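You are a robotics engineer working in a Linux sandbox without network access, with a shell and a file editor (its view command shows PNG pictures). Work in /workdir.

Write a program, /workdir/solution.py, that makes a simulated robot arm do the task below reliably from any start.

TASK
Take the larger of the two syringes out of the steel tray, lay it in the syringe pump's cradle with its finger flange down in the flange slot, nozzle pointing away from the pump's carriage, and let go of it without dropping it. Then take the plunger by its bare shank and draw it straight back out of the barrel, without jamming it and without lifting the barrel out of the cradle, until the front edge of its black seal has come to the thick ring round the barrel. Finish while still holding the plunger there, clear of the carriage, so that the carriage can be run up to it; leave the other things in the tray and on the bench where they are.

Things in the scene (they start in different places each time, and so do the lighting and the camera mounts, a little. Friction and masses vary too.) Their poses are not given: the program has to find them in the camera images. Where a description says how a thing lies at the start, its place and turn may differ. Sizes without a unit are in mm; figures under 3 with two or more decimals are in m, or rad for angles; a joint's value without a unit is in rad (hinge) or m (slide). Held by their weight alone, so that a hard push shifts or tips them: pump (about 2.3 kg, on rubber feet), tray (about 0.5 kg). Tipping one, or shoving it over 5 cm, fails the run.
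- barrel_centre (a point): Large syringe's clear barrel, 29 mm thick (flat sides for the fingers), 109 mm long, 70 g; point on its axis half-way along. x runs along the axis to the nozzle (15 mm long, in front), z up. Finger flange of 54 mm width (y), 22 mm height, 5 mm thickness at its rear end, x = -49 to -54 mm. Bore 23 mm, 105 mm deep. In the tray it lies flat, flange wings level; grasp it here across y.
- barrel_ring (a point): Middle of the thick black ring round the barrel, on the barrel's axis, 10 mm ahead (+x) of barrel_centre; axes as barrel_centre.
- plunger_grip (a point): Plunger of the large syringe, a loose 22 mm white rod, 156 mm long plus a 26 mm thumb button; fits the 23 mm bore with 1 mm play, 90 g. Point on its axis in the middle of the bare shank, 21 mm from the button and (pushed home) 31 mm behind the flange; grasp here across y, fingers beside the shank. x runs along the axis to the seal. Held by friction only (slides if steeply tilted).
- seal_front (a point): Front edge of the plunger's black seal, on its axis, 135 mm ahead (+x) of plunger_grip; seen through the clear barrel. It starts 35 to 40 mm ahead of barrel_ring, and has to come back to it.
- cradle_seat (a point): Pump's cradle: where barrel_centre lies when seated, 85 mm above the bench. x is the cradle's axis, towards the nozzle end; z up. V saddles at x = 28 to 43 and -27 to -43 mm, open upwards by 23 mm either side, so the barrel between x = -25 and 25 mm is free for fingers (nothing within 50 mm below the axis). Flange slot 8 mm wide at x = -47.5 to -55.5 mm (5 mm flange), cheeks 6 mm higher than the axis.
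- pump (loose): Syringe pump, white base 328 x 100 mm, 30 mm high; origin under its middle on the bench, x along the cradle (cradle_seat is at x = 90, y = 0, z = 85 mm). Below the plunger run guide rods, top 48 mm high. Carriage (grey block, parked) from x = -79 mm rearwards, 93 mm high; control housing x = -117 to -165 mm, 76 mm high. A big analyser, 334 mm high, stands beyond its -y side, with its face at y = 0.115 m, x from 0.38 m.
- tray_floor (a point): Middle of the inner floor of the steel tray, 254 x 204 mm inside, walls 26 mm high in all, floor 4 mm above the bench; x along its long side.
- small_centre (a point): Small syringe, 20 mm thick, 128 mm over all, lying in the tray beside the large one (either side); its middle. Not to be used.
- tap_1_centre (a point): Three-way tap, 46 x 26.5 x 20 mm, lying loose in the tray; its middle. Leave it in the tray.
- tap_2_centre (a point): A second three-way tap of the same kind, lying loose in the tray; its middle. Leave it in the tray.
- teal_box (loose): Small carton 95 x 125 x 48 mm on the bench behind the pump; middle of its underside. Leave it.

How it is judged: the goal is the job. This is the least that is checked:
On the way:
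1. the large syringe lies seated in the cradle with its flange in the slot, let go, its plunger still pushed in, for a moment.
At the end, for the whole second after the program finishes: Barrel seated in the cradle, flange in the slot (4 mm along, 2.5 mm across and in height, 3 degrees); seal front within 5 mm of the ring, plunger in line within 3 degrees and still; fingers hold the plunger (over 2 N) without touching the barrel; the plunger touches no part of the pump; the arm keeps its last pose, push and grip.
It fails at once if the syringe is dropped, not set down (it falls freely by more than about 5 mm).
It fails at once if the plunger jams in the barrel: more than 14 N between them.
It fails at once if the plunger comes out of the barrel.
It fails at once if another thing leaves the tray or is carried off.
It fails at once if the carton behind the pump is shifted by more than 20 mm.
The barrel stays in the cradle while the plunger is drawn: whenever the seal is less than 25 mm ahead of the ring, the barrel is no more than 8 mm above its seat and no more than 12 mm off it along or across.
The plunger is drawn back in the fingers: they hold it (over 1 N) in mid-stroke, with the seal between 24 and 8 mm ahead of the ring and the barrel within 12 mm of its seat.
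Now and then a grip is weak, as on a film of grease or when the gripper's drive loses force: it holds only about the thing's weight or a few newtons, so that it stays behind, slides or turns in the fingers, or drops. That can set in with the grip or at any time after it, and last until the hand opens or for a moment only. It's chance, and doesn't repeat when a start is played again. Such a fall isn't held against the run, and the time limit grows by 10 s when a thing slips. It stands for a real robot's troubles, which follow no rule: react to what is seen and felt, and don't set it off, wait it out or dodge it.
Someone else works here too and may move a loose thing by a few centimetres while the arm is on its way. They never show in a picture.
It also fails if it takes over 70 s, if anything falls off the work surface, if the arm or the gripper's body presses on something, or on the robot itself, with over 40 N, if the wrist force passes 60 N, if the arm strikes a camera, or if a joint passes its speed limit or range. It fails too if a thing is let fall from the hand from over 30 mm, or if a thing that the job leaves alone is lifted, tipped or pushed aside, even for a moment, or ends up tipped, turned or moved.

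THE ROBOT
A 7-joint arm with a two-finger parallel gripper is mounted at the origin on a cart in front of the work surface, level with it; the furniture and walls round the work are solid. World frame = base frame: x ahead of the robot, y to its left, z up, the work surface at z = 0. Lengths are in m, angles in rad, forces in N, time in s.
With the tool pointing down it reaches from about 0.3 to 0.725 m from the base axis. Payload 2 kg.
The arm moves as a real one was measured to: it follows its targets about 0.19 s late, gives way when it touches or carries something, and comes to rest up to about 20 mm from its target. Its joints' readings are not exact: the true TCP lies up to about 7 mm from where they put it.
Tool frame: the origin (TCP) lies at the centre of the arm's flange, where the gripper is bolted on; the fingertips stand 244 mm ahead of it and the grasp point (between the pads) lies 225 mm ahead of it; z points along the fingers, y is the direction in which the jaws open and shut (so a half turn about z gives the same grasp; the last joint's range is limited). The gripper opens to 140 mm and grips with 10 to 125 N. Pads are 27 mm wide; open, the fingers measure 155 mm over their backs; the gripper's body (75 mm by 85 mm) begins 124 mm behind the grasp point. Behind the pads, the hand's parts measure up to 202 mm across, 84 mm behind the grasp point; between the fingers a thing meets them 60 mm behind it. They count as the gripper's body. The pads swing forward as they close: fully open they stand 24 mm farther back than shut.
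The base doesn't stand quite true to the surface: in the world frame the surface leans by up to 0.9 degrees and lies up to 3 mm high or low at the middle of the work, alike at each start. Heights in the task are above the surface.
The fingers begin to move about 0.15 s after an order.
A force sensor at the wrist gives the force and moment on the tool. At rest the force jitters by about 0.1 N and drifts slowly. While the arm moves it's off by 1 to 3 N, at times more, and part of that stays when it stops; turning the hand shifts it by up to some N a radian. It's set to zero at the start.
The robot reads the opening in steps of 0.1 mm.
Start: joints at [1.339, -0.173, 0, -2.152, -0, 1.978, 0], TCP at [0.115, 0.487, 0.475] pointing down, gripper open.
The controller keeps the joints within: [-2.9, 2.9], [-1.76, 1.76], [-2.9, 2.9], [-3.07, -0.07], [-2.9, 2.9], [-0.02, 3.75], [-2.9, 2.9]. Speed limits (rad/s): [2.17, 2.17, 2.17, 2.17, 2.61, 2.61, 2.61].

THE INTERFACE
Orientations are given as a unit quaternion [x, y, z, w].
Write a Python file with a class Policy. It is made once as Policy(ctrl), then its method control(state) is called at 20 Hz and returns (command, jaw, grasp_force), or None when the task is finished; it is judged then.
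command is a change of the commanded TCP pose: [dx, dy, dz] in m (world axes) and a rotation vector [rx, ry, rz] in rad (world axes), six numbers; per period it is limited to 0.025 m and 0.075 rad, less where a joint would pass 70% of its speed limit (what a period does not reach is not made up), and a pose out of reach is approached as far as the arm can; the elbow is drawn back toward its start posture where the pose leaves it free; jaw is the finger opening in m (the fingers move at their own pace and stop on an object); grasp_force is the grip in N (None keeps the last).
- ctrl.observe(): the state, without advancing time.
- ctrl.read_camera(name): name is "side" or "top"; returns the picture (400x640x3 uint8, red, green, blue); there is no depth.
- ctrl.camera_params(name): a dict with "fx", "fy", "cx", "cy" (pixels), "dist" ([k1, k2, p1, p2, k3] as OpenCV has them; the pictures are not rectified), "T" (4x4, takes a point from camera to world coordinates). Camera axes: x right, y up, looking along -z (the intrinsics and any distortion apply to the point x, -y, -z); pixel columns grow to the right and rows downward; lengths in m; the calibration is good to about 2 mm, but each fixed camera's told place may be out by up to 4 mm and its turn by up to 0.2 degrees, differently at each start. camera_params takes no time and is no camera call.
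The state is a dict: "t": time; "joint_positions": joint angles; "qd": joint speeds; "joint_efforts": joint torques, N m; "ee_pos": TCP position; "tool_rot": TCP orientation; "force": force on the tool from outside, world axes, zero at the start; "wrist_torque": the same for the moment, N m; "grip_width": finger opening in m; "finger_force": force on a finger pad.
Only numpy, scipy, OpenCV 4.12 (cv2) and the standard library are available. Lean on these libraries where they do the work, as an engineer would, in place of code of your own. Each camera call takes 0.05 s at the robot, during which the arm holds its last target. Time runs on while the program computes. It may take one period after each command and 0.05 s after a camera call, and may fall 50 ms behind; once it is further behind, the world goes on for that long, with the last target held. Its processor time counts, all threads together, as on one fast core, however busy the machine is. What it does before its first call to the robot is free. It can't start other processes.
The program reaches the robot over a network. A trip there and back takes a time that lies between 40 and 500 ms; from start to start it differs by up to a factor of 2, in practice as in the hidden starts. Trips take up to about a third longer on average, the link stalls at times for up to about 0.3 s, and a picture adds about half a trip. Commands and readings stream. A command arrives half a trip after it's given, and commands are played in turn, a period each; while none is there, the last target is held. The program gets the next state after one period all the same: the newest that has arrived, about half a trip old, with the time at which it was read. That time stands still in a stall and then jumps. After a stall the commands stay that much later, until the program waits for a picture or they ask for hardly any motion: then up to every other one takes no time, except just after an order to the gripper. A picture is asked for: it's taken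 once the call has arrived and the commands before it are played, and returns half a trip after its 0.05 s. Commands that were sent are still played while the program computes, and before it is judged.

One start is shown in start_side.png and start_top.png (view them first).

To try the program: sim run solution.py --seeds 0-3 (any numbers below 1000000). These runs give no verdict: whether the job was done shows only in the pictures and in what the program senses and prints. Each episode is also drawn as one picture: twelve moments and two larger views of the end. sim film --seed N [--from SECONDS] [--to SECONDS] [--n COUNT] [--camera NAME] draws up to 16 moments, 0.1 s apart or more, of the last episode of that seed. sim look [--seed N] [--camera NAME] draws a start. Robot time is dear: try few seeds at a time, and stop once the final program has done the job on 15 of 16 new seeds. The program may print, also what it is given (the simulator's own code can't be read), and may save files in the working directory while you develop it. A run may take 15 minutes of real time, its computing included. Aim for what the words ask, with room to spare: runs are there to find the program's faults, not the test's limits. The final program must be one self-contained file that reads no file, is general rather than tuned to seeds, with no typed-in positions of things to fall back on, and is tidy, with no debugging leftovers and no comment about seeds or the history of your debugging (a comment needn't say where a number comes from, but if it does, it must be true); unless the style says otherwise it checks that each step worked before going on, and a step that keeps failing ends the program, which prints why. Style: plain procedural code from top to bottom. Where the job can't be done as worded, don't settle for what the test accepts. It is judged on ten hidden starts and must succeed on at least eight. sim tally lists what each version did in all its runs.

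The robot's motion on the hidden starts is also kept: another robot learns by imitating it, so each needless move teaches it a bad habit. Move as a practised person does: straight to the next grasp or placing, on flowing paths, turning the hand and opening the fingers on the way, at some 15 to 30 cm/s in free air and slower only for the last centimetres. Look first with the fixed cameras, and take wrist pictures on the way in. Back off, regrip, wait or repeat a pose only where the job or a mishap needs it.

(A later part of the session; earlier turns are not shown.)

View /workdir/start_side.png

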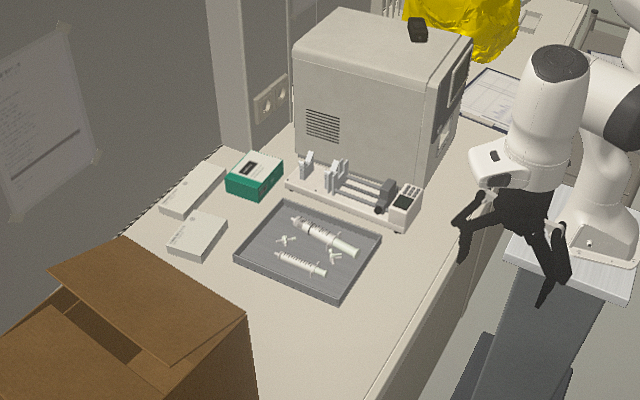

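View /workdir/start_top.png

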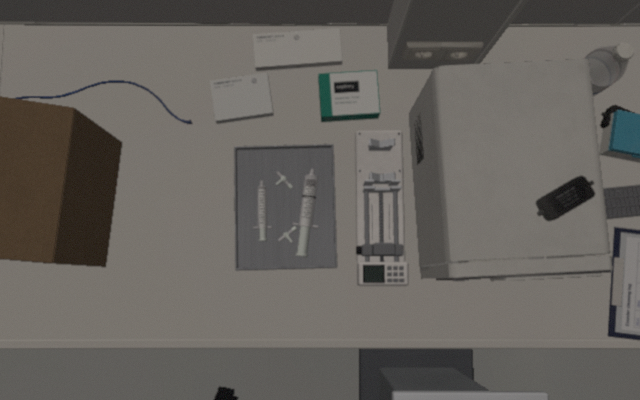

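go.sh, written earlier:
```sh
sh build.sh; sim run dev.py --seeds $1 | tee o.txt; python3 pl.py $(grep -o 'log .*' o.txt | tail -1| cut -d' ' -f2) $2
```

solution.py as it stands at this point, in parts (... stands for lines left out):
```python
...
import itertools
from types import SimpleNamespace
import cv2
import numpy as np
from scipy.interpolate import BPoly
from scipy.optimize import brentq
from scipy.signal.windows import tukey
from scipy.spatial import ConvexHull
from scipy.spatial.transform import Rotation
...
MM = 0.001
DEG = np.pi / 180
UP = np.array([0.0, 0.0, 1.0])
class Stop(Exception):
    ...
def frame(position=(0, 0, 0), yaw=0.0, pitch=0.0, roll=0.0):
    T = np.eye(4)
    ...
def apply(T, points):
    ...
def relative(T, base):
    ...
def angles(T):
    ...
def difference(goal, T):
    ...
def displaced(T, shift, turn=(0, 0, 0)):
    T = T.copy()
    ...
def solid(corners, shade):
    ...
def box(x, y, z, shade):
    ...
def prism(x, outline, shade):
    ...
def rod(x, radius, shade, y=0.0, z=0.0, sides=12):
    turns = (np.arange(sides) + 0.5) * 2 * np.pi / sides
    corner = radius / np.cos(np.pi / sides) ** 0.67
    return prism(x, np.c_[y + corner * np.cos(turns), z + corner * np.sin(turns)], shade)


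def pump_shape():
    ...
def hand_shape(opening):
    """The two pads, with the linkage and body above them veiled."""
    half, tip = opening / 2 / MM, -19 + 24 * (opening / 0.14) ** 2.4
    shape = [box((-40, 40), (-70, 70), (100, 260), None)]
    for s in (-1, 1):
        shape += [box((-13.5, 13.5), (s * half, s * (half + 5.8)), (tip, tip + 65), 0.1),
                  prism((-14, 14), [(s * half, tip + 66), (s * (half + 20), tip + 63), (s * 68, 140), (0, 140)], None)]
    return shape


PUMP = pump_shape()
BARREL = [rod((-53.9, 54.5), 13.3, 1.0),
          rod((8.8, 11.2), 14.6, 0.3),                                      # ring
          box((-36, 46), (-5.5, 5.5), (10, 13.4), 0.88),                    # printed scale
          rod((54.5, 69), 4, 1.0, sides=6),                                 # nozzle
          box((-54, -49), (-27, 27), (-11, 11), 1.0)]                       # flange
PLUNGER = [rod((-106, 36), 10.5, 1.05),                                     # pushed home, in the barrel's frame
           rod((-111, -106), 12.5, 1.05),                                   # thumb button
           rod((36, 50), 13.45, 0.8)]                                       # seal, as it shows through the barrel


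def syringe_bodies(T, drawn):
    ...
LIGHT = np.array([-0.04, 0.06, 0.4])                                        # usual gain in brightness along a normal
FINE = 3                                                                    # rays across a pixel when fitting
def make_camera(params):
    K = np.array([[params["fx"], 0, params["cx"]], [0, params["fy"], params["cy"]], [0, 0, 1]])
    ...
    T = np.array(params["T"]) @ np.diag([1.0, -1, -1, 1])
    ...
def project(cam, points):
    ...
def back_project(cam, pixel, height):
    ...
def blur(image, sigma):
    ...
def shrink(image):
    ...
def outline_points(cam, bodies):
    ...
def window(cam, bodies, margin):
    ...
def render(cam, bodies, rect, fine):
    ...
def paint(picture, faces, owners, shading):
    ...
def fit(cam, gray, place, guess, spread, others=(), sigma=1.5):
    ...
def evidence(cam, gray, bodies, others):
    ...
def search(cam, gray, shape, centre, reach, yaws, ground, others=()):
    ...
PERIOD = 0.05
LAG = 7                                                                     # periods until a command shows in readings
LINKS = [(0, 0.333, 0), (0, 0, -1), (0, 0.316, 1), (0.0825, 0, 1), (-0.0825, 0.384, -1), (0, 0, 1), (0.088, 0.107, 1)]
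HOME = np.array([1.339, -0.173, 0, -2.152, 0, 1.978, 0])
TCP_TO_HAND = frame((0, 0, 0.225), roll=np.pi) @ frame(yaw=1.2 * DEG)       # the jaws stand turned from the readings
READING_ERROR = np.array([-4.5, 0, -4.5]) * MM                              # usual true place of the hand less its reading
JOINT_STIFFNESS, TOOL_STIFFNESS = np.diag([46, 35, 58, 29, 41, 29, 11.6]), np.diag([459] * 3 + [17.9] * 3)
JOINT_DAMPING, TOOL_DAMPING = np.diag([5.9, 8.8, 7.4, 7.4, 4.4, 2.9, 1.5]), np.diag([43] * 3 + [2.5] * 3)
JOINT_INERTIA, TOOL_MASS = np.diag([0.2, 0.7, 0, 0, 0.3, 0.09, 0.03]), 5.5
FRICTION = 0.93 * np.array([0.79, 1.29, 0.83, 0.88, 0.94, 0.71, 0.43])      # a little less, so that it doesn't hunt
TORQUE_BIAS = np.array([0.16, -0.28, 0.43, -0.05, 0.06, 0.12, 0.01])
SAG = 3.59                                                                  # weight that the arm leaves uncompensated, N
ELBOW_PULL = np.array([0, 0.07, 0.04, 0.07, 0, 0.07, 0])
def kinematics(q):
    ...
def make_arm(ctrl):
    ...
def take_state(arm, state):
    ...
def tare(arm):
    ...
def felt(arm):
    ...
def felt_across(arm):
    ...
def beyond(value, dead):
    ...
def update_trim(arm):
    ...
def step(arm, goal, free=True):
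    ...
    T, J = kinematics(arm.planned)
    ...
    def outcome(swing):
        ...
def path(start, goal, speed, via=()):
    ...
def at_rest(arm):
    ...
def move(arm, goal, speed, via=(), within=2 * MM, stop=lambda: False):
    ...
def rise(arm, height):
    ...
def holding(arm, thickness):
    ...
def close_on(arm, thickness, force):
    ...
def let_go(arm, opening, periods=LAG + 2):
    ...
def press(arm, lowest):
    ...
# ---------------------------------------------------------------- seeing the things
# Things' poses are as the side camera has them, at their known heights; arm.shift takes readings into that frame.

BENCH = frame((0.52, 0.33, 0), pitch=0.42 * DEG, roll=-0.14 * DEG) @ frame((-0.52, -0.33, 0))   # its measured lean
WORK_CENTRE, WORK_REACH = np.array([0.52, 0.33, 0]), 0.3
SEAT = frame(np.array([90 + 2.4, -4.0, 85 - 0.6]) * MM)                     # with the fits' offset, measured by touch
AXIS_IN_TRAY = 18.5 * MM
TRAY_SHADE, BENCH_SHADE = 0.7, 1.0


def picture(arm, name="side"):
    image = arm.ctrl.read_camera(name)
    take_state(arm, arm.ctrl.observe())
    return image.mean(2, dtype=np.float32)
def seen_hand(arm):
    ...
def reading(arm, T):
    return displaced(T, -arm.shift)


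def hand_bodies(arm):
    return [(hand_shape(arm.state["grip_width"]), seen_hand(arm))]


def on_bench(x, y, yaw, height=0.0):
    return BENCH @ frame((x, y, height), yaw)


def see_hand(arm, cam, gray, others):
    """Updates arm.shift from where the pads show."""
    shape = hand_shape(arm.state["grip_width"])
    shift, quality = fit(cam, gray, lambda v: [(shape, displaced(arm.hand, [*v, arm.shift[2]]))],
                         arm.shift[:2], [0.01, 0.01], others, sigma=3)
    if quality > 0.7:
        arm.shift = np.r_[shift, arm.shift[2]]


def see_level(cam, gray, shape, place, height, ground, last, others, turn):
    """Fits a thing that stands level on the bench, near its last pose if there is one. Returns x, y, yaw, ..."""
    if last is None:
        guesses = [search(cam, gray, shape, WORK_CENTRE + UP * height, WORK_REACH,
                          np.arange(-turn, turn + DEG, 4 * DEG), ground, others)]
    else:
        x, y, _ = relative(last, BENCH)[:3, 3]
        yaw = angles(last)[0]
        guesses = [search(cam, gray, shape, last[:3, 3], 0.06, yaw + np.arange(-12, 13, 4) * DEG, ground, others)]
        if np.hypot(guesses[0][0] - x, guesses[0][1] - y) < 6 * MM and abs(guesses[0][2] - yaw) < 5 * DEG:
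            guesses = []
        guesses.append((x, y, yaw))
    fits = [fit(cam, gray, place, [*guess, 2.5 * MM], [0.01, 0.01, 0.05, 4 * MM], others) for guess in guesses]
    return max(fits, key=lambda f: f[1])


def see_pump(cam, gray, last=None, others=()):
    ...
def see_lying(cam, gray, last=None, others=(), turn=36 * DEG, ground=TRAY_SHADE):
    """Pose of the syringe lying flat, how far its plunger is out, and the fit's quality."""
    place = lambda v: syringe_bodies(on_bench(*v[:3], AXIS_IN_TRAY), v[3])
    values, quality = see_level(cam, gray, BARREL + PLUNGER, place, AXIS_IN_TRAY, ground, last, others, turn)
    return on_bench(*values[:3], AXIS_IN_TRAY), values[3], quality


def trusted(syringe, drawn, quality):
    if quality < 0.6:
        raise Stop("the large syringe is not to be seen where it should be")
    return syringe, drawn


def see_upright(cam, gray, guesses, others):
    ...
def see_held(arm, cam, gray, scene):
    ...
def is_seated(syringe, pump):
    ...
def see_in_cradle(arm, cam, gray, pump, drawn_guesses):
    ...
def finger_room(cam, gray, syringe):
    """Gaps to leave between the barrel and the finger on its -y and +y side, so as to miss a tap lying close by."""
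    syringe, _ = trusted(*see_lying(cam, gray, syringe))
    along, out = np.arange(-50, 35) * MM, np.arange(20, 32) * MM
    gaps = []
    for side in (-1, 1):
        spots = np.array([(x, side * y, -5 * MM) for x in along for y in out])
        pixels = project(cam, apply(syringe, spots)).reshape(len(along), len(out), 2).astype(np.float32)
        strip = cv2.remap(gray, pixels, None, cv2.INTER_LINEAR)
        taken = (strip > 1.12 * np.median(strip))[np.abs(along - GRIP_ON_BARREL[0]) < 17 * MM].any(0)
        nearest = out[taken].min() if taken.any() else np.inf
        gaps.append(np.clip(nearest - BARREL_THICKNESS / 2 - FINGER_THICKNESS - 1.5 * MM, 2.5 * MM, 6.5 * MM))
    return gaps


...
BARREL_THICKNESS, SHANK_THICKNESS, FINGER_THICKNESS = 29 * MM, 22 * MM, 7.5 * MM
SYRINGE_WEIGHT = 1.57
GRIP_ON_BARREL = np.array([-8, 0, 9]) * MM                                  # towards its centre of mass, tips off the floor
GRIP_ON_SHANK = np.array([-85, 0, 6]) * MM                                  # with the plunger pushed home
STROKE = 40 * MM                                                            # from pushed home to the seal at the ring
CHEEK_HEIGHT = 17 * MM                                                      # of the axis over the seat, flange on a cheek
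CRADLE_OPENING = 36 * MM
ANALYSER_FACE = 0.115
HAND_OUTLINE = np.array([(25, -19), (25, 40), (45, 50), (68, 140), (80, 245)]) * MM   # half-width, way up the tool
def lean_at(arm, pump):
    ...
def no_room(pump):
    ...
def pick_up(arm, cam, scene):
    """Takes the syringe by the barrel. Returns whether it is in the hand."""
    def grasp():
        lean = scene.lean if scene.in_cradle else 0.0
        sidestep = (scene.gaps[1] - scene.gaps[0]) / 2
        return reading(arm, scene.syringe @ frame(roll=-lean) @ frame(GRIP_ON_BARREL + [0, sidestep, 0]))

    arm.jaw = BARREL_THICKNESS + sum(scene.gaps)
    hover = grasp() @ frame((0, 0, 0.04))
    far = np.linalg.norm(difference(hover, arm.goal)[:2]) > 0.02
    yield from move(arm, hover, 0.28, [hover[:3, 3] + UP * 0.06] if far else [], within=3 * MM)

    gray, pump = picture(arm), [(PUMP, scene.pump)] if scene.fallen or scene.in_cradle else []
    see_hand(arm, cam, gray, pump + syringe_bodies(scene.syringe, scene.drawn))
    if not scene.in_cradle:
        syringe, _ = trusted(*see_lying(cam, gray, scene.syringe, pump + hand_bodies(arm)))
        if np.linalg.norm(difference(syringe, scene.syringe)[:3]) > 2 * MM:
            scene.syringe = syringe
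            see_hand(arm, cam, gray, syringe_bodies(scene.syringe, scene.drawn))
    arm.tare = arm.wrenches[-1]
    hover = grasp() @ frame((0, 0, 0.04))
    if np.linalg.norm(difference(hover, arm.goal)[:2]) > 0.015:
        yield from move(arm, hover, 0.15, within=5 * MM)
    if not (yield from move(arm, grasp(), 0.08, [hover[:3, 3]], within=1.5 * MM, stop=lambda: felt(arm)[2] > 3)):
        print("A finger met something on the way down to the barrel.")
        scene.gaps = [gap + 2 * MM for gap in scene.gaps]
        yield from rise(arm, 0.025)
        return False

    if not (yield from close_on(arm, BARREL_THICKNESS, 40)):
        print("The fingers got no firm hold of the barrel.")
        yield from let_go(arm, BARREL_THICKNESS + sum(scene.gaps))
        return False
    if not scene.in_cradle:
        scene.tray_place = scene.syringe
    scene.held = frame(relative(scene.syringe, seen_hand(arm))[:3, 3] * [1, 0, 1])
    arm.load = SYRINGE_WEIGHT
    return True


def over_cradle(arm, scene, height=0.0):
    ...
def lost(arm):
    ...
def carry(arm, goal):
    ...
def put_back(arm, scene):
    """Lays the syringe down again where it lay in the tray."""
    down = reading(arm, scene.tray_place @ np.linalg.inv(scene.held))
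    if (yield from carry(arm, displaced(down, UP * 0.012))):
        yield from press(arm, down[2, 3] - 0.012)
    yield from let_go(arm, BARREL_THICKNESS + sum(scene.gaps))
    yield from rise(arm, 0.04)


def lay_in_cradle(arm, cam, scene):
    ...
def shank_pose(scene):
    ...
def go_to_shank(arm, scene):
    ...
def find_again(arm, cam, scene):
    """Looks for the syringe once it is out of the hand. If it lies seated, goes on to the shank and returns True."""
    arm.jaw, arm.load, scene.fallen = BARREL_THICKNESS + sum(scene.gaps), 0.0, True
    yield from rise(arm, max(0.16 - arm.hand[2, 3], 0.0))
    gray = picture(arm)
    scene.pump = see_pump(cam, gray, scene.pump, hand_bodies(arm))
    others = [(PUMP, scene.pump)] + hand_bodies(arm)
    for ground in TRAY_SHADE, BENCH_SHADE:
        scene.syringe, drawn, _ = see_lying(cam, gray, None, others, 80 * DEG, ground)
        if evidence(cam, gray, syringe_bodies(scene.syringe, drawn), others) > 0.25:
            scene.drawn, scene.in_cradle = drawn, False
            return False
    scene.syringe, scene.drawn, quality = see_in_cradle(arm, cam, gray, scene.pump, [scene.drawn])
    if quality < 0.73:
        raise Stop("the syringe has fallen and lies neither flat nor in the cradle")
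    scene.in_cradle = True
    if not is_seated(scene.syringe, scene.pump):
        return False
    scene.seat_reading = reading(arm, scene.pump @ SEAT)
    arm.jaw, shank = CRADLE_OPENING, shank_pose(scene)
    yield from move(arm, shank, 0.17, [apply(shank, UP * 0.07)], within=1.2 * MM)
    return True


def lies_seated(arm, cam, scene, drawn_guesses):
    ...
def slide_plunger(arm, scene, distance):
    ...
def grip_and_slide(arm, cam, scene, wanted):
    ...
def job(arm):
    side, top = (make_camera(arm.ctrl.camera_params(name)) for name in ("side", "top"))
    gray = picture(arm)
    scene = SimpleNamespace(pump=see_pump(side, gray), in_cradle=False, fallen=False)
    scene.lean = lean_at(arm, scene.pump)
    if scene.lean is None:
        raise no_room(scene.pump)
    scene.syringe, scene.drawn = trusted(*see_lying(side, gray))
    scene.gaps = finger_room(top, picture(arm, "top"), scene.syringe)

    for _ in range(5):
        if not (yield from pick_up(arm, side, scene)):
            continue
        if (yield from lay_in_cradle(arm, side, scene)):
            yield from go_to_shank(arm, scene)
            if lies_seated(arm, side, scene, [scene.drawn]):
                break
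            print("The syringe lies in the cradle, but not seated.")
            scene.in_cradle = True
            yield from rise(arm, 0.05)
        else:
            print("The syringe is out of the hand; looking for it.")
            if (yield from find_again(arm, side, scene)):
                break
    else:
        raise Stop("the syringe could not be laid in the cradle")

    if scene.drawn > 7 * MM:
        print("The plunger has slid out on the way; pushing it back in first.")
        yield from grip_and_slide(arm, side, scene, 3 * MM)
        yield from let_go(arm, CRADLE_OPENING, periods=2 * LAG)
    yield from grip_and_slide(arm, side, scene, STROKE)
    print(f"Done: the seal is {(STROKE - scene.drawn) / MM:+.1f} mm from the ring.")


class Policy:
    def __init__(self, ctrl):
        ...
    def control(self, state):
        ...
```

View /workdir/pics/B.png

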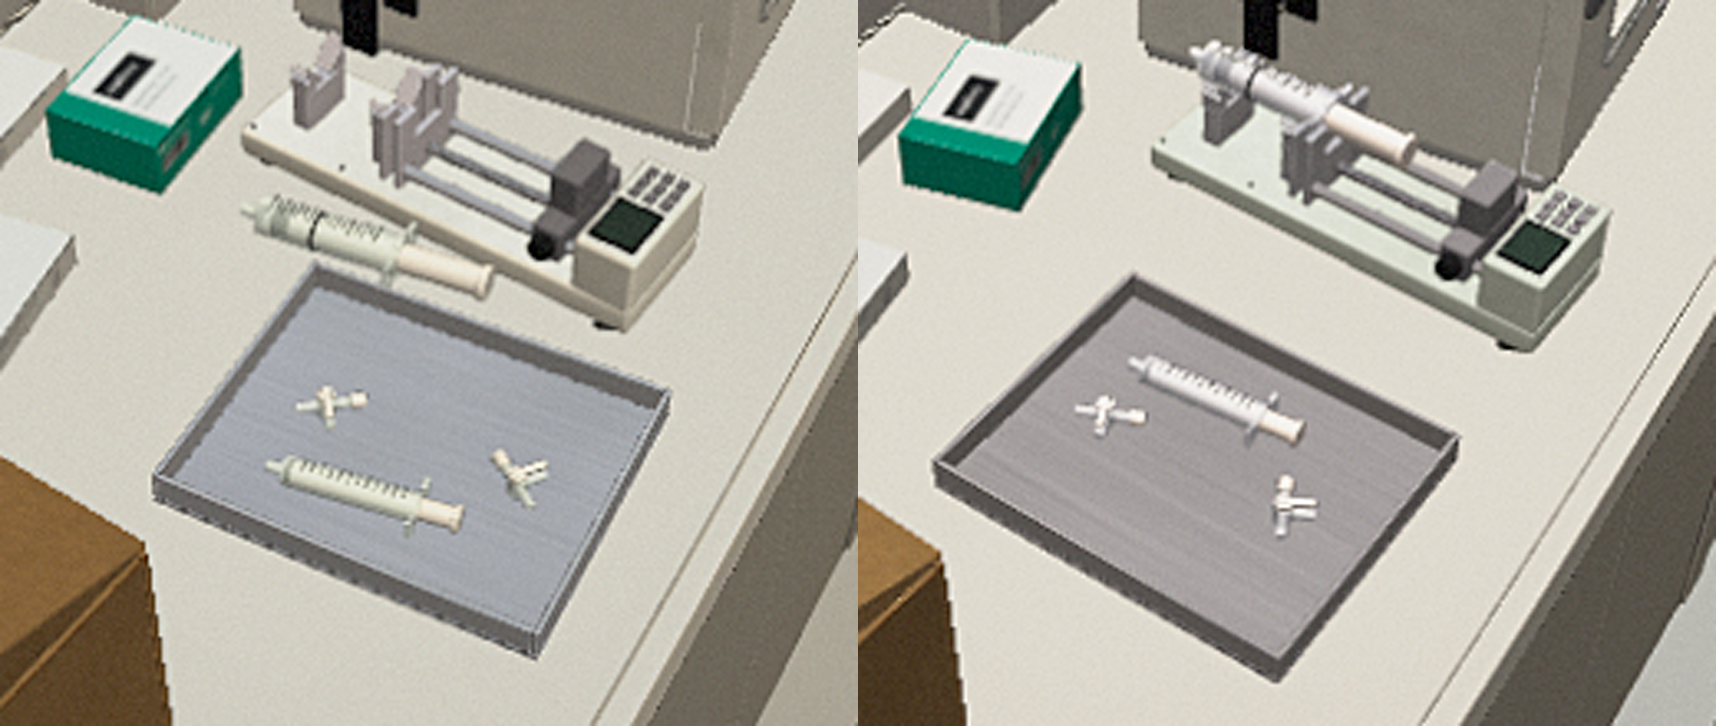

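```bash
cd /workdir && cp d/r_0.38907.pk d/bench_drop.pk && cat > t16.py <<'E'
from solution import *
import pickle
D=pickle.load(open('d/bench_drop.pk','rb'));cam=make_camera(D['par']['side']);P=[p for p in D['pics'] if p['name']=='side'];G=lambda p:p['im'].mean(2,dtype=np.float32)
pump=see_pump(cam,G(P[0]));a=make_arm(None);p=P[2];s0=see_lying(cam,G(P[0]))[0]
take_state(a,p['st']);pump=see_pump(cam,G(p),pump,hand_bodies(a));o=[(PUMP,pump)]+hand_bodies(a)
place = lambda v: syringe_bodies(on_bench(*v[:3], AXIS_IN_TRAY), v[3])
print(s0[:3,3],a.hand[:3,3])
for c,r in (WORK_CENTRE,.3),((s0[:3,3]+a.hand[:3,3])/2*[1,1,0],.14):
  for g in .7,.85,1.0,1.1:
    s=search(cam,G(p),BARREL+PLUNGER,c+UP*AXIS_IN_TRAY,r,np.arange(-80,81,4)*DEG,g,o)
    v,q=fit(cam,G(p),place,[*s,.0025],[.01,.01,.05,.004],o);print(r,g,np.round(s,3),v.round(3),'%.2f %.2f'%(q,evidence(cam,G(p),place(v),o)))
for d in 0,.01,.02:
  v,q=fit(cam,G(p),place,[.58,.312,.095,d],[.01,.01,.05,.004],o);print(v.round(3),'%.2f %.2f'%(q,evidence(cam,G(p),place(v),o)))
E
python3 t16.py
```

```text
[0.45951229 0.39249762 0.01879124] [0.59753404 0.23428011 0.16012575]
0.3 0.7 [0.487 0.503 0.07 ] [0.488 0.501 0.111 0.   ] 0.34 -0.61
0.3 0.85 [0.512 0.336 0.07 ] [0.513 0.336 0.069 0.003] 0.61 -0.39
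0.3 1.0 [0.517 0.339 0.07 ] [0.517 0.339 0.046 0.003] 0.55 -0.66
0.3 1.1 [0.513 0.551 0.   ] [0.509 0.552 0.016 0.002] 0.60 -0.88
0.14 0.7 [0.456 0.329 0.07 ] [0.457 0.33  0.082 0.004] 0.64 -0.83
0.14 0.85 [0.581 0.314 0.14 ] [0.582 0.312 0.093 0.008] 0.84 0.71
0.14 1.0 [0.579 0.312 0.07 ] [0.582 0.312 0.091 0.008] 0.84 0.71
0.14 1.1 [0.581 0.314 0.07 ] [0.582 0.312 0.092 0.008] 0.84 0.71
[0.582 0.312 0.092 0.008] 0.84 0.71
[0.582 0.312 0.092 0.008] 0.84 0.71
[0.582 0.313 0.092 0.008] 0.83 0.70
```

```bash
cd /workdir && python3 - <<'E'
s=open('solution.py').read()
def rep(a,b):
    global s
    assert s.count(a)==1,a
    s=s.replace(a,b)
def cut(a,b,new):
    global s
    i=s.index(a);j=s.index(b,i);s=s[:i]+new+s[j:]
cut('def see_level','def trusted','''def guesses_near(cam, gray, shape, last, ground, others):
    """Where a thing may be now (x, y, yaw): at its last pose, or moved by a few centimetres."""
    x, y, _ = relative(last, BENCH)[:3, 3]
    yaw = angles(last)[0]
    found = search(cam, gray, shape, last[:3, 3], 0.06, yaw + turns(12), ground, others)
    moved = np.hypot(found[0] - x, found[1] - y) > 6 * MM or abs(found[2] - yaw) > 5 * DEG
    return [found, (x, y, yaw)] if moved else [(x, y, yaw)]


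def see_pump(cam, gray, last=None, others=()):
    if last is None:
        guesses = [search(cam, gray, PUMP, WORK_CENTRE, WORK_REACH, turns(24), BENCH_SHADE - 0.1)]
    else:
        guesses = guesses_near(cam, gray, PUMP, last, BENCH_SHADE - 0.1, others)
    fits = [fit(cam, gray, lambda v: [(PUMP, on_bench(*v))], guess, [0.01, 0.01, 0.05], others) for guess in guesses]
    values, quality = max(fits, key=lambda f: f[1])
    if quality < 0.5:
        raise Stop("the pump is not to be seen, or too much of it is hidden")
    return on_bench(*values)


def see_lying(cam, gray, guesses, others=()):
    """Fits the syringe lying flat to each guess (x, y, yaw). Returns the best pose, how far the plunger is drawn,
    and the fit's quality."""
    place = lambda v: syringe_bodies(on_bench(*v[:3], AXIS_IN_TRAY), v[3])
    fits = [fit(cam, gray, place, [*guess, 2.5 * MM], [0.01, 0.01, 0.05, 4 * MM], others) for guess in guesses]
    values, quality = max(fits, key=lambda f: f[1])
    return on_bench(*values[:3], AXIS_IN_TRAY), values[3], quality


def see_lying_again(cam, gray, last, others=()):
    return trusted(*see_lying(cam, gray, guesses_near(cam, gray, SYRINGE, last, TRAY_SHADE, others), others))[0]


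''')
s=s.replace("BENCH_SHADE - 0.1","BENCH_SHADE")
rep("TRAY_SHADE, BENCH_SHADE = 0.7, 1.0","TRAY_SHADE, BENCH_SHADE = 0.7, 0.9")
rep('def on_bench(','''def turns(degrees):
    return np.arange(-degrees, degrees + 1, 4) * DEG


def on_bench(''')
rep('''    turns = (np.arange(sides) + 0.5) * 2 * np.pi / sides
    corner = radius / np.cos(np.pi / sides) ** 0.67
    return prism(x, np.c_[y + corner * np.cos(turns), z + corner * np.sin(turns)], shade)''','''    round_it = (np.arange(sides) + 0.5) * 2 * np.pi / sides
    corner = radius / np.cos(np.pi / sides) ** 0.67
    return prism(x, np.c_[y + corner * np.cos(round_it), z + corner * np.sin(round_it)], shade)''')
rep("shows through the barrel\n","shows through the barrel\nSYRINGE = BARREL + PLUNGER\n")
rep("syringe, _ = trusted(*see_lying(cam, gray, syringe))","syringe = see_lying_again(cam, gray, syringe)")
rep("syringe, _ = trusted(*see_lying(cam, gray, scene.syringe, pump + hand_bodies(arm)))","syringe = see_lying_again(cam, gray, scene.syringe, pump + hand_bodies(arm))")
rep("    scene.syringe, scene.drawn = trusted(*see_lying(side, gray))\n",'''    guess = search(side, gray, SYRINGE, WORK_CENTRE + UP * AXIS_IN_TRAY, WORK_REACH, turns(36), TRAY_SHADE)
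    scene.syringe, scene.drawn = trusted(*see_lying(side, gray, [guess]))
''')
cut("    for ground in TRAY_SHADE","        if evidence(",'''    way = np.linspace(scene.tray_place[:2, 3], arm.hand[:2, 3], 3)
    for spot, ground in itertools.product(way, (TRAY_SHADE, BENCH_SHADE)):
        guess = search(cam, gray, SYRINGE, np.r_[spot, AXIS_IN_TRAY], 0.1, turns(64), ground, others)
        scene.syringe, drawn, _ = see_lying(cam, gray, [guess], others)
''')
open('solution.py','w').write(s)
E
(cat x0.py; echo "WHEN=lambda a,g,p: p[1]-g[1,3]>0.10") > x.py; X=x.py sh go.sh 203 0
# weak hold on the plunger mid-stroke
cat > x.py <<'E'

_step = step; _S = dict(n=0, done=False, x0=None)
def step(arm, goal, free=True):
    c, jaw, grip = _step(arm, goal, free)
    if grip == 15 and _S['x0'] is None: _S['x0'] = goal[0, 3]
    if grip == 15 and not _S['done'] and _S['x0'] - goal[0, 3] > 0.012: _S['done'] = True; _S['n'] = 8; print('emulated slip at', arm.state['t'])
    if _S['n']: _S['n'] -= 1; jaw = 0.024
    return c, jaw, grip
E
X=x.py sh go.sh 112 12
```

```text
seed 203: ran (40.29 s, 3.5 s of it while the program computed)
  peaks (forces smoothed over 0.04 s; joint_speed as a share of its limit): {'wrist_N': 4.48, 'joint_speed': 0.26}; upsets: ['pump was moved 23 mm at 6.8 s']
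  printed:
    0.9-5.9 pick_up True
    emulated drop at 7.0 [0.549 0.293 0.148]
    5.9-7.6 lay_in_cradle False
    The syringe is out of the hand; looking for it.
    7.6-8.7 find_again False
    8.7-12.8 pick_up True
    The syringe has slipped too far to go into the cradle.
    14.7-20.4 put_back None
    12.8-20.4 lay_in_cradle False
    The syringe is out of the hand; looking for it.
    20.4-21.9 find_again False
    21.9-26.2 pick_up True
    26.2-33.2 lay_in_cradle True miss [0.3 1.2 0.7] lean 1 gaps [0.0065 0.0065] held [ 11.  -0. -15.]
    33.2-36.1 go_to_shank None
    36.9-38.5 slide_plunger True
    Done: the seal is -0.9 mm from the ring.
    p90 s87 s82 s81 h94 s92 p92 p92 s73 s76 s77 h92 s84 p92 h78 s84 s89 s89 s89 s59 s60 p92 s76 h87 s83 p92 h84 s89 s89 s89 s88 s61 s59 s87 s83 s83 log 0.38907
seed 203 drawn, picture: /workdir/pics/film_39_203.png
1 run
seed 112: ran (20.09 s, 1.43 s of it while the program computed)
  peaks (forces smoothed over 0.04 s; joint_speed as a share of its limit): {'wrist_N': 2.89, 'joint_speed': 0.37}
  printed:
    1.2-5.4 pick_up True
    5.4-11.2 lay_in_cradle True miss [0.2 0.3 1.8] lean 12 gaps [0.0065 0.0065] held [ 5.5  1.5 -9.1]
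    11.2-12.7 go_to_shank None
    emulated slip at 13.9583
    13.6-14.3 slide_plunger False
    The plunger is out by 16.6 mm, not held at 40 mm as wanted.
    17.0-18.3 slide_plunger True
    Done: the seal is -1.7 mm from the ring.
    p91 s90 s83 s70 h89 s92 p91 h90 s90 s92 s80 s80 s85 s84 log 0.40008
seed 112 drawn, picture: /workdir/pics/film_40_112.png
1 run
```

```bash
cd /workdir && python3 - <<'E'
s=open('solution.py').read()
def rep(a,b):
    global s
    assert s.count(a)==1,a
    s=s.replace(a,b)
rep('''        return reading(arm, scene.syringe @ frame(roll=-lean) @ frame(GRIP_ON_BARREL + [0, sidestep, 0]))''',
'''        forward = 4 * MM if scene.fallen else 0.0                           # its place is less sure after a fall
        return reading(arm, scene.syringe @ frame(roll=-lean) @ frame(GRIP_ON_BARREL + [forward, sidestep, 0]))''')
s=s.replace('scene.tray_place','scene.taken_from')
rep('again where it lay in the tray."""','again where it lay."""')
open('solution.py','w').write(s)
E
(cat x0.py | sed "s/_S\['n'\] = 5/_S['n'] = 14/"; cat <<'E'
WHEN=lambda a,g,p: p[1]-g[1,3]>0.06 and g[2,3]<0.116 and a.history[0][0][2,3]>g[2,3] and a.history[0][0][2,3]<0.125
_oc = over_cradle
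def over_cradle(arm, scene, height=0.0): return displaced(_oc(arm, scene, height), [0 if _S['done'] else .005, 0, 0])
E
) > x.py; X=x.py sh go.sh 202 8
```

View /workdir/pics/I.png

```text
seed 202: ran (25.59 s, 1.84 s of it while the program computed)
  peaks (forces smoothed over 0.04 s; joint_speed as a share of its limit): {'wrist_N': 4.38, 'joint_speed': 0.44}
  printed:
    1.0-5.0 pick_up True
    emulated drop at 9.1833 [0.691 0.179 0.115]
    The syringe did not come to rest where expected.
    The flange landed on a cheek.
    5.0-18.4 lay_in_cradle True miss [-1.7  3.1  1.9] lean 6 gaps [0.0065 0.0065] held [  7.4   1.9 -15.4]
    18.4-21.3 go_to_shank None
    22.1-23.8 slide_plunger True
    Done: the seal is -0.4 mm from the ring.
    p92 s83 s81 h97 s88 p93 h84 s87 p92 h83 s81 s88 s88 s48 s64 s73 s89 s89 s89 log 0.42130
seed 202 drawn, picture: /workdir/pics/film_41_202.png
1 run
```

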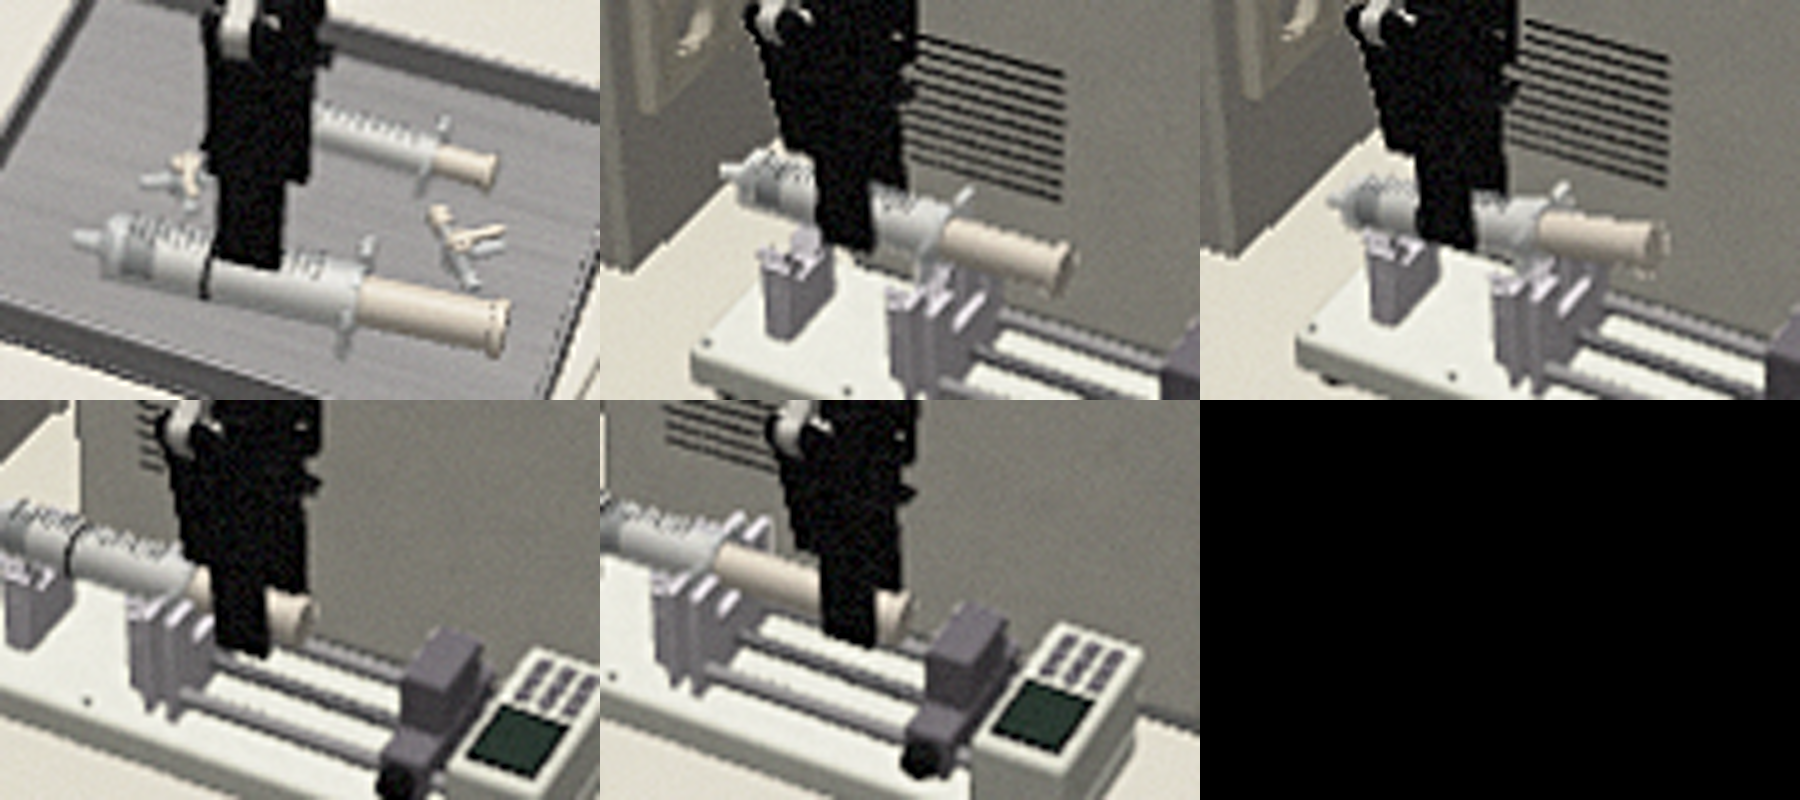

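```bash
cd /workdir && awk 'length>120{print FNR": "$0}' solution.py; sed -n '/^# -* seeing/,$p' solution.py
```

```text
278:     """Share of the misfit where the bodies show that is gone when they are painted in; negative if they aren't there."""
303:         scores = cv2.matchTemplate(gray[v0:bottom + margin, u0:right + margin], template, cv2.TM_CCOEFF_NORMED, mask=mask)
319: READING_ERROR = np.array([-4.5, 0, -4.5]) * MM                              # usual true place of the hand less its reading
325: SAG = 3.59                                                                  # weight that the arm leaves uncompensated, N
410:     torque = TORQUE_BIAS + J[2] * (SAG + arm.load) + (JOINT_INERTIA @ inverse[:, :3] + TOOL_MASS * J[:3].T) @ acceleration
606:     values, quality = fit(cam, gray, lambda v: syringe_bodies(pose(v), scene.drawn), [0, 0, 0], [5 * MM, 5 * MM, 0.03], others)
651: GRIP_ON_BARREL = np.array([-8, 0, 9]) * MM                                  # towards its centre of mass, tips off the floor
654: CHEEK_HEIGHT = 17 * MM                                                      # of the axis over the seat, flange on a cheek
# ---------------------------------------------------------------- seeing the things
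# Things' poses are as the side camera has them, at their known heights; arm.shift takes readings into that frame.

BENCH = frame((0.52, 0.33, 0), pitch=0.42 * DEG, roll=-0.14 * DEG) @ frame((-0.52, -0.33, 0))   # its measured lean
WORK_CENTRE, WORK_REACH = np.array([0.52, 0.33, 0]), 0.3
SEAT = frame(np.array([90 + 2.4, -4.0, 85 - 0.6]) * MM)                     # with the fits' offset, measured by touch
AXIS_IN_TRAY = 18.5 * MM
TRAY_SHADE, BENCH_SHADE = 0.7, 0.9


def picture(arm, name="side"):
    image = arm.ctrl.read_camera(name)
    take_state(arm, arm.ctrl.observe())
    return image.mean(2, dtype=np.float32)


def seen_hand(arm):
    return displaced(arm.hand, arm.shift)


def reading(arm, T):
    return displaced(T, -arm.shift)


def hand_bodies(arm):
    return [(hand_shape(arm.state["grip_width"]), seen_hand(arm))]


def turns(degrees):
    return np.arange(-degrees, degrees + 1, 4) * DEG


def on_bench(x, y, yaw, height=0.0):
    return BENCH @ frame((x, y, height), yaw)


def see_hand(arm, cam, gray, others):
    """Updates arm.shift from where the pads show."""
    shape = hand_shape(arm.state["grip_width"])
    shift, quality = fit(cam, gray, lambda v: [(shape, displaced(arm.hand, [*v, arm.shift[2]]))],
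                         arm.shift[:2], [0.01, 0.01], others, sigma=3)
    if quality > 0.7:
        arm.shift = np.r_[shift, arm.shift[2]]


def guesses_near(cam, gray, shape, last, ground, others):
    """Where a thing may be now (x, y, yaw): at its last pose, or moved by a few centimetres."""
    x, y, _ = relative(last, BENCH)[:3, 3]
    yaw = angles(last)[0]
    found = search(cam, gray, shape, last[:3, 3], 0.06, yaw + turns(12), ground, others)
    moved = np.hypot(found[0] - x, found[1] - y) > 6 * MM or abs(found[2] - yaw) > 5 * DEG
    return [found, (x, y, yaw)] if moved else [(x, y, yaw)]


def see_pump(cam, gray, last=None, others=()):
    if last is None:
        guesses = [search(cam, gray, PUMP, WORK_CENTRE, WORK_REACH, turns(24), BENCH_SHADE)]
    else:
        guesses = guesses_near(cam, gray, PUMP, last, BENCH_SHADE, others)
    fits = [fit(cam, gray, lambda v: [(PUMP, on_bench(*v))], guess, [0.01, 0.01, 0.05], others) for guess in guesses]
    values, quality = max(fits, key=lambda f: f[1])
    if quality < 0.5:
        raise Stop("the pump is not to be seen, or too much of it is hidden")
    return on_bench(*values)


def see_lying(cam, gray, guesses, others=()):
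    """Fits the syringe lying flat to each guess (x, y, yaw). Returns the best pose, how far the plunger is drawn,
    and the fit's quality."""
    place = lambda v: syringe_bodies(on_bench(*v[:3], AXIS_IN_TRAY), v[3])
    fits = [fit(cam, gray, place, [*guess, 2.5 * MM], [0.01, 0.01, 0.05, 4 * MM], others) for guess in guesses]
    values, quality = max(fits, key=lambda f: f[1])
    return on_bench(*values[:3], AXIS_IN_TRAY), values[3], quality


def see_lying_again(cam, gray, last, others=()):
    return trusted(*see_lying(cam, gray, guesses_near(cam, gray, SYRINGE, last, TRAY_SHADE, others), others))[0]


def trusted(syringe, drawn, quality):
    if quality < 0.6:
        raise Stop("the large syringe is not to be seen where it should be")
    return syringe, drawn


def see_upright(cam, gray, guesses, others):
    """Fits the syringe in the upright plane of each guess (pose, drawn). Returns the best pose, drawn and quality."""
    found = []
    for T, drawn in guesses:
        pose = lambda v: T @ frame((v[0], 0, v[1]), pitch=v[2])
        values, quality = fit(cam, gray, lambda v: syringe_bodies(pose(v), v[3]), [0, 0, 0, drawn],
                              [5 * MM, 5 * MM, 0.05, 4 * MM], others, sigma=2)
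        found.append((pose(values), values[3], quality))
    return max(found, key=lambda f: f[2])


def see_held(arm, cam, gray, scene):
    """Updates the syringe's pose in the hand. Its height is known from the tray, unless it has slipped or fallen."""
    pump = [(PUMP, scene.pump)]
    see_hand(arm, cam, gray, pump + syringe_bodies(seen_hand(arm) @ scene.held, scene.drawn))
    expected, others = seen_hand(arm) @ scene.held, pump + hand_bodies(arm)
    pose = lambda v: expected @ frame((v[0], v[1], 0), pitch=v[2])
    values, quality = fit(cam, gray, lambda v: syringe_bodies(pose(v), scene.drawn), [0, 0, 0], [5 * MM, 5 * MM, 0.03], others)
    if not scene.fallen and quality > 0.72 and np.all(np.abs(values) < [4 * MM, 4 * MM, 2.5 * DEG]):
        syringe = pose([*values[:2], 0])
    else:
        guesses = [(expected @ frame(pitch=-tilt * DEG), scene.drawn) for tilt in (0, 8, 18, 30, 45)]
        syringe, scene.drawn, quality = see_upright(cam, gray, guesses, others)
        if quality < 0.55:
            raise Stop("the syringe has slipped and can't be made out in the hand")
    scene.held = relative(syringe, seen_hand(arm))


def is_seated(syringe, pump):
    offset = relative(syringe, pump @ SEAT)
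    return np.abs(offset[:3, 3]).max() < 4 * MM and abs(angles(offset)[1]) < 3 * DEG


def see_in_cradle(arm, cam, gray, pump, drawn_guesses):
    """Pose of the syringe in the cradle, seated or with its flange on a cheek, drawn and quality."""
    seat, others = pump @ SEAT, [(PUMP, pump)] + hand_bodies(arm)
    found = see_upright(cam, gray, [(seat, drawn) for drawn in drawn_guesses], others)
    if found[2] > 0.75 and is_seated(found[0], pump):
        return found
    on_cheek = [(seat @ frame((x, 0, 8 * MM), pitch=10 * DEG), drawn_guesses[0]) for x in (-4 * MM, 4 * MM)]
    return see_upright(cam, gray, [found[:2]] + on_cheek, others)


def finger_room(cam, gray, syringe):
    """Gaps to leave between the barrel and the finger on its -y and +y side, so as to miss a tap lying close by."""
    syringe = see_lying_again(cam, gray, syringe)
    along, out = np.arange(-50, 35) * MM, np.arange(20, 32) * MM
    gaps = []
    for side in (-1, 1):
        spots = np.array([(x, side * y, -5 * MM) for x in along for y in out])
        pixels = project(cam, apply(syringe, spots)).reshape(len(along), len(out), 2).astype(np.float32)
        strip = cv2.remap(gray, pixels, None, cv2.INTER_LINEAR)
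        taken = (strip > 1.12 * np.median(strip))[np.abs(along - GRIP_ON_BARREL[0]) < 17 * MM].any(0)
        nearest = out[taken].min() if taken.any() else np.inf
        gaps.append(np.clip(nearest - BARREL_THICKNESS / 2 - FINGER_THICKNESS - 1.5 * MM, 2.5 * MM, 6.5 * MM))
    return gaps


# ---------------------------------------------------------------- the job

BARREL_THICKNESS, SHANK_THICKNESS, FINGER_THICKNESS = 29 * MM, 22 * MM, 7.5 * MM
SYRINGE_WEIGHT = 1.57
GRIP_ON_BARREL = np.array([-8, 0, 9]) * MM                                  # towards its centre of mass, tips off the floor
GRIP_ON_SHANK = np.array([-85, 0, 6]) * MM                                  # with the plunger pushed home
STROKE = 40 * MM                                                            # from pushed home to the seal at the ring
CHEEK_HEIGHT = 17 * MM                                                      # of the axis over the seat, flange on a cheek
CRADLE_OPENING = 36 * MM
ANALYSER_FACE = 0.115
HAND_OUTLINE = np.array([(25, -19), (25, 40), (45, 50), (68, 140), (80, 245)]) * MM   # half-width, way up the tool


def lean_at(arm, pump):
    """Least lean of the hand towards +y that keeps it out of the analyser, from laying down to the end of the draw."""
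    spots = apply(pump @ SEAT, [GRIP_ON_BARREL, GRIP_ON_SHANK - [STROKE, 0, 0]]) - arm.shift + READING_ERROR
    room = spots[:, 1].min() - ANALYSER_FACE
    for lean in np.arange(0, 21) * DEG:
        extent = (HAND_OUTLINE + [0, GRIP_ON_BARREL[2]]) @ [np.cos(lean), -np.sin(lean)]
        if extent.max() + 3 * MM < room:
            return lean
    return None


def no_room(pump):
    gap = (pump @ SEAT)[1, 3] - ANALYSER_FACE
    return Stop(f"no room for the fingers: the cradle's axis is {gap / MM:+.0f} mm from the analyser's face")


def pick_up(arm, cam, scene):
    """Takes the syringe by the barrel. Returns whether it is in the hand."""
    def grasp():
        lean = scene.lean if scene.in_cradle else 0.0
        sidestep = (scene.gaps[1] - scene.gaps[0]) / 2
        forward = 4 * MM if scene.fallen else 0.0                           # its place is less sure after a fall
        return reading(arm, scene.syringe @ frame(roll=-lean) @ frame(GRIP_ON_BARREL + [forward, sidestep, 0]))

    arm.jaw = BARREL_THICKNESS + sum(scene.gaps)
    hover = grasp() @ frame((0, 0, 0.04))
    far = np.linalg.norm(difference(hover, arm.goal)[:2]) > 0.02
    yield from move(arm, hover, 0.28, [hover[:3, 3] + UP * 0.06] if far else [], within=3 * MM)

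    gray, pump = picture(arm), [(PUMP, scene.pump)] if scene.fallen or scene.in_cradle else []
    see_hand(arm, cam, gray, pump + syringe_bodies(scene.syringe, scene.drawn))
    if not scene.in_cradle:
        syringe = see_lying_again(cam, gray, scene.syringe, pump + hand_bodies(arm))
        if np.linalg.norm(difference(syringe, scene.syringe)[:3]) > 2 * MM:
            scene.syringe = syringe
            see_hand(arm, cam, gray, syringe_bodies(scene.syringe, scene.drawn))
    arm.tare = arm.wrenches[-1]
    hover = grasp() @ frame((0, 0, 0.04))
    if np.linalg.norm(difference(hover, arm.goal)[:2]) > 0.015:
        yield from move(arm, hover, 0.15, within=5 * MM)
    if not (yield from move(arm, grasp(), 0.08, [hover[:3, 3]], within=1.5 * MM, stop=lambda: felt(arm)[2] > 3)):
        print("A finger met something on the way down to the barrel.")
        scene.gaps = [gap + 2 * MM for gap in scene.gaps]
        yield from rise(arm, 0.025)
        return False

    if not (yield from close_on(arm, BARREL_THICKNESS, 40)):
        print("The fingers got no firm hold of the barrel.")
        yield from let_go(arm, BARREL_THICKNESS + sum(scene.gaps))
        return False
    if not scene.in_cradle:
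        scene.taken_from = scene.syringe
    scene.held = frame(relative(scene.syringe, seen_hand(arm))[:3, 3] * [1, 0, 1])
    arm.load = SYRINGE_WEIGHT
    return True


def over_cradle(arm, scene, height=0.0):
    """Hand pose, in readings, that holds the syringe that high over its seat."""
    seat = scene.pump @ SEAT @ frame((0, 0, height), roll=-scene.lean)
    return reading(arm, seat @ np.linalg.inv(scene.held))


def lost(arm):
    return arm.state["grip_width"] < BARREL_THICKNESS - 4 * MM


def carry(arm, goal):
    """Carries the syringe up, over and down to goal. Returns whether it is still in the hand."""
    top = max(goal[2, 3], arm.goal[2, 3]) + min(0.045, np.linalg.norm(difference(goal, arm.goal)[:2]))
    return (yield from move(arm, goal, 0.24, [[*arm.goal[:2, 3], top], [*goal[:2, 3], top]], stop=lambda: lost(arm)))


def put_back(arm, scene):
    """Lays the syringe down again where it lay."""
    down = reading(arm, scene.taken_from @ np.linalg.inv(scene.held))
    if (yield from carry(arm, displaced(down, UP * 0.012))):
        yield from press(arm, down[2, 3] - 0.012)
    yield from let_go(arm, BARREL_THICKNESS + sum(scene.gaps))
    yield from rise(arm, 0.04)


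def lay_in_cradle(arm, cam, scene):
    """Carries the syringe over and lowers its flange into the slot. Returns whether it is down, still held."""
    if not (yield from carry(arm, over_cradle(arm, scene, CHEEK_HEIGHT + 9 * MM))):
        return False
    look, offsets = True, [0.0]
    for _ in range(7):
        if look:
            gray = picture(arm)
            if lost(arm):
                return False
            in_hand = hand_bodies(arm) + syringe_bodies(seen_hand(arm) @ scene.held, scene.drawn)
            scene.pump = see_pump(cam, gray, scene.pump, in_hand)
            see_held(arm, cam, gray, scene)
            if relative(seen_hand(arm) @ scene.held, scene.pump @ SEAT)[2, 3] < 4 * MM:
                return True
            lean = lean_at(arm, scene.pump)
            if lean is None:
                yield from put_back(arm, scene)
                raise no_room(scene.pump)
            scene.lean = max(lean, scene.lean)
            tilt = abs(angles(scene.held)[1])
            if abs(np.linalg.inv(scene.held)[0, 3]) > 12 * MM or tilt > 20 * DEG:
                print("The syringe has slipped too far to go into the cradle.")
                yield from put_back(arm, scene)
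                return False

        aim = over_cradle(arm, scene)
        along = scene.pump[:3, 0]
        start = displaced(aim, along * offsets[0] + UP * (CHEEK_HEIGHT + 4 * MM))
        if not (yield from move(arm, start, 0.08, within=0.8 * MM, stop=lambda: lost(arm))):
            return False
        firm = yield from press(arm, aim[2, 3] - 0.012)
        miss = difference(arm.hand, aim)[:3]
        if firm and abs(miss[2]) < 4 * MM:
            return True
        look = not firm or abs(miss[2] - CHEEK_HEIGHT) > 4 * MM
        if look:
            print("The syringe did not come to rest where expected.")
        else:
            print("The flange landed on a cheek.")
            side = -np.sign(miss @ along)
            offsets = offsets[1:] or list(side * np.array([2, -2, 4, -4]) * MM)
    raise Stop("the flange would not go into the slot")


def shank_pose(scene):
    """Hand pose, in readings, at the plunger's grip."""
    return scene.seat_reading @ frame(roll=-scene.lean) @ frame(GRIP_ON_SHANK - [scene.drawn, 0, 0])


def go_to_shank(arm, scene):
    """Lets go of the barrel, whose axis is now known by touch, and hops back over the flange to the shank."""
    axis = apply(arm.hand, scene.held[:3, 3] * [1, 0, 1])
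    scene.seat_reading = displaced(scene.pump, axis - scene.pump[:3, 3])
    yield from let_go(arm, CRADLE_OPENING, periods=3)
    shank = shank_pose(scene)
    lift = shank[:3, 2] * 0.058
    via = [axis + lift + arm.hand[:3, 2] * GRIP_ON_BARREL[2], shank[:3, 3] + lift]
    yield from move(arm, shank, 0.17, via, within=1.2 * MM)


def find_again(arm, cam, scene):
    """Looks for the syringe once it is out of the hand. If it lies seated, goes on to the shank and returns True."""
    arm.jaw, arm.load, scene.fallen = BARREL_THICKNESS + sum(scene.gaps), 0.0, True
    yield from rise(arm, max(0.16 - arm.hand[2, 3], 0.0))
    gray = picture(arm)
    scene.pump = see_pump(cam, gray, scene.pump, hand_bodies(arm))
    others = [(PUMP, scene.pump)] + hand_bodies(arm)
    way = np.linspace(scene.taken_from[:2, 3], arm.hand[:2, 3], 3)
    for spot, ground in itertools.product(way, (TRAY_SHADE, BENCH_SHADE)):
        guess = search(cam, gray, SYRINGE, np.r_[spot, AXIS_IN_TRAY], 0.1, turns(64), ground, others)
        scene.syringe, drawn, _ = see_lying(cam, gray, [guess], others)
        if evidence(cam, gray, syringe_bodies(scene.syringe, drawn), others) > 0.25:
            scene.drawn, scene.in_cradle = drawn, False
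            return False
    scene.syringe, scene.drawn, quality = see_in_cradle(arm, cam, gray, scene.pump, [scene.drawn])
    if quality < 0.73:
        raise Stop("the syringe has fallen and lies neither flat nor in the cradle")
    scene.in_cradle = True
    if not is_seated(scene.syringe, scene.pump):
        return False
    scene.seat_reading = reading(arm, scene.pump @ SEAT)
    arm.jaw, shank = CRADLE_OPENING, shank_pose(scene)
    yield from move(arm, shank, 0.17, [apply(shank, UP * 0.07)], within=1.2 * MM)
    return True


def lies_seated(arm, cam, scene, drawn_guesses):
    scene.syringe, scene.drawn = trusted(*see_in_cradle(arm, cam, picture(arm), scene.pump, drawn_guesses))
    return is_seated(scene.syringe, scene.pump)


def slide_plunger(arm, scene, distance):
    """Draws the held plunger back along the cradle's axis, giving way to whatever pushes it sideways, up or down.
    Returns False if the grip or the plunger gave trouble."""
    give = np.zeros(3)
    poses = list(path(arm.goal, displaced(arm.goal, -scene.pump[:3, 0] * distance), 0.04))
    for pose in poses + poses[-1:] * (LAG + 2):
        if not holding(arm, SHANK_THICKNESS) or np.linalg.norm(felt(arm)) > 6:
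            return False
        give += 3 * MM * PERIOD * (beyond(felt_across(arm), 0.3) * pose[:3, 1] + beyond(felt(arm)[2], 1.2) * UP)
        give = np.clip(give, -4 * MM, 4 * MM)
        yield step(arm, displaced(pose, give))
    return True


def grip_and_slide(arm, cam, scene, wanted):
    """Takes the shank, with the hand already there, and slides the plunger until it is seen to be out by wanted."""
    for attempt in range(5):
        if not holding(arm, SHANK_THICKNESS):
            if attempt:
                yield from let_go(arm, CRADLE_OPENING)
                yield from move(arm, shank_pose(scene), 0.05, within=1.2 * MM)
            tare(arm)
            if not (yield from close_on(arm, SHANK_THICKNESS, 15)):
                print("The fingers got no firm hold of the plunger.")
                continue
        start, before = arm.hand, scene.drawn
        smooth = yield from slide_plunger(arm, scene, wanted - before)
        expected = before - difference(arm.hand, start)[:3] @ scene.pump[:3, 0]
        if not lies_seated(arm, cam, scene, [expected, expected - 7 * MM]):
            print("The barrel has risen in the cradle.")
            smooth = False
        if smooth and abs(scene.drawn - wanted) < 2.5 * MM and holding(arm, SHANK_THICKNESS):
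            return
        print(f"The plunger is out by {scene.drawn / MM:.1f} mm, not held at {wanted / MM:.0f} mm as wanted.")
        if not smooth:
            yield from let_go(arm, CRADLE_OPENING)
    raise Stop("the plunger could not be brought to its place")


def job(arm):
    side, top = (make_camera(arm.ctrl.camera_params(name)) for name in ("side", "top"))
    gray = picture(arm)
    scene = SimpleNamespace(pump=see_pump(side, gray), in_cradle=False, fallen=False)
    scene.lean = lean_at(arm, scene.pump)
    if scene.lean is None:
        raise no_room(scene.pump)
    guess = search(side, gray, SYRINGE, WORK_CENTRE + UP * AXIS_IN_TRAY, WORK_REACH, turns(36), TRAY_SHADE)
    scene.syringe, scene.drawn = trusted(*see_lying(side, gray, [guess]))
    scene.gaps = finger_room(top, picture(arm, "top"), scene.syringe)

    for _ in range(5):
        if not (yield from pick_up(arm, side, scene)):
            continue
        if (yield from lay_in_cradle(arm, side, scene)):
            yield from go_to_shank(arm, scene)
            if lies_seated(arm, side, scene, [scene.drawn]):
                break
            print("The syringe lies in the cradle, but not seated.")
            scene.in_cradle = True
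            yield from rise(arm, 0.05)
        else:
            print("The syringe is out of the hand; looking for it.")
            if (yield from find_again(arm, side, scene)):
                break
    else:
        raise Stop("the syringe could not be laid in the cradle")

    if scene.drawn > 7 * MM:
        print("The plunger has slid out on the way; pushing it back in first.")
        yield from grip_and_slide(arm, side, scene, 3 * MM)
        yield from let_go(arm, CRADLE_OPENING, periods=2 * LAG)
    yield from grip_and_slide(arm, side, scene, STROKE)
    print(f"Done: the seal is {(STROKE - scene.drawn) / MM:+.1f} mm from the ring.")


class Policy:
    def __init__(self, ctrl):
        self.arm = make_arm(ctrl)
        self.steps = job(self.arm)

    def control(self, state):
        take_state(self.arm, state)
        try:
            return next(self.steps, None)
        except Stop as reason:
            print("Stopped:", reason)
            return None
```

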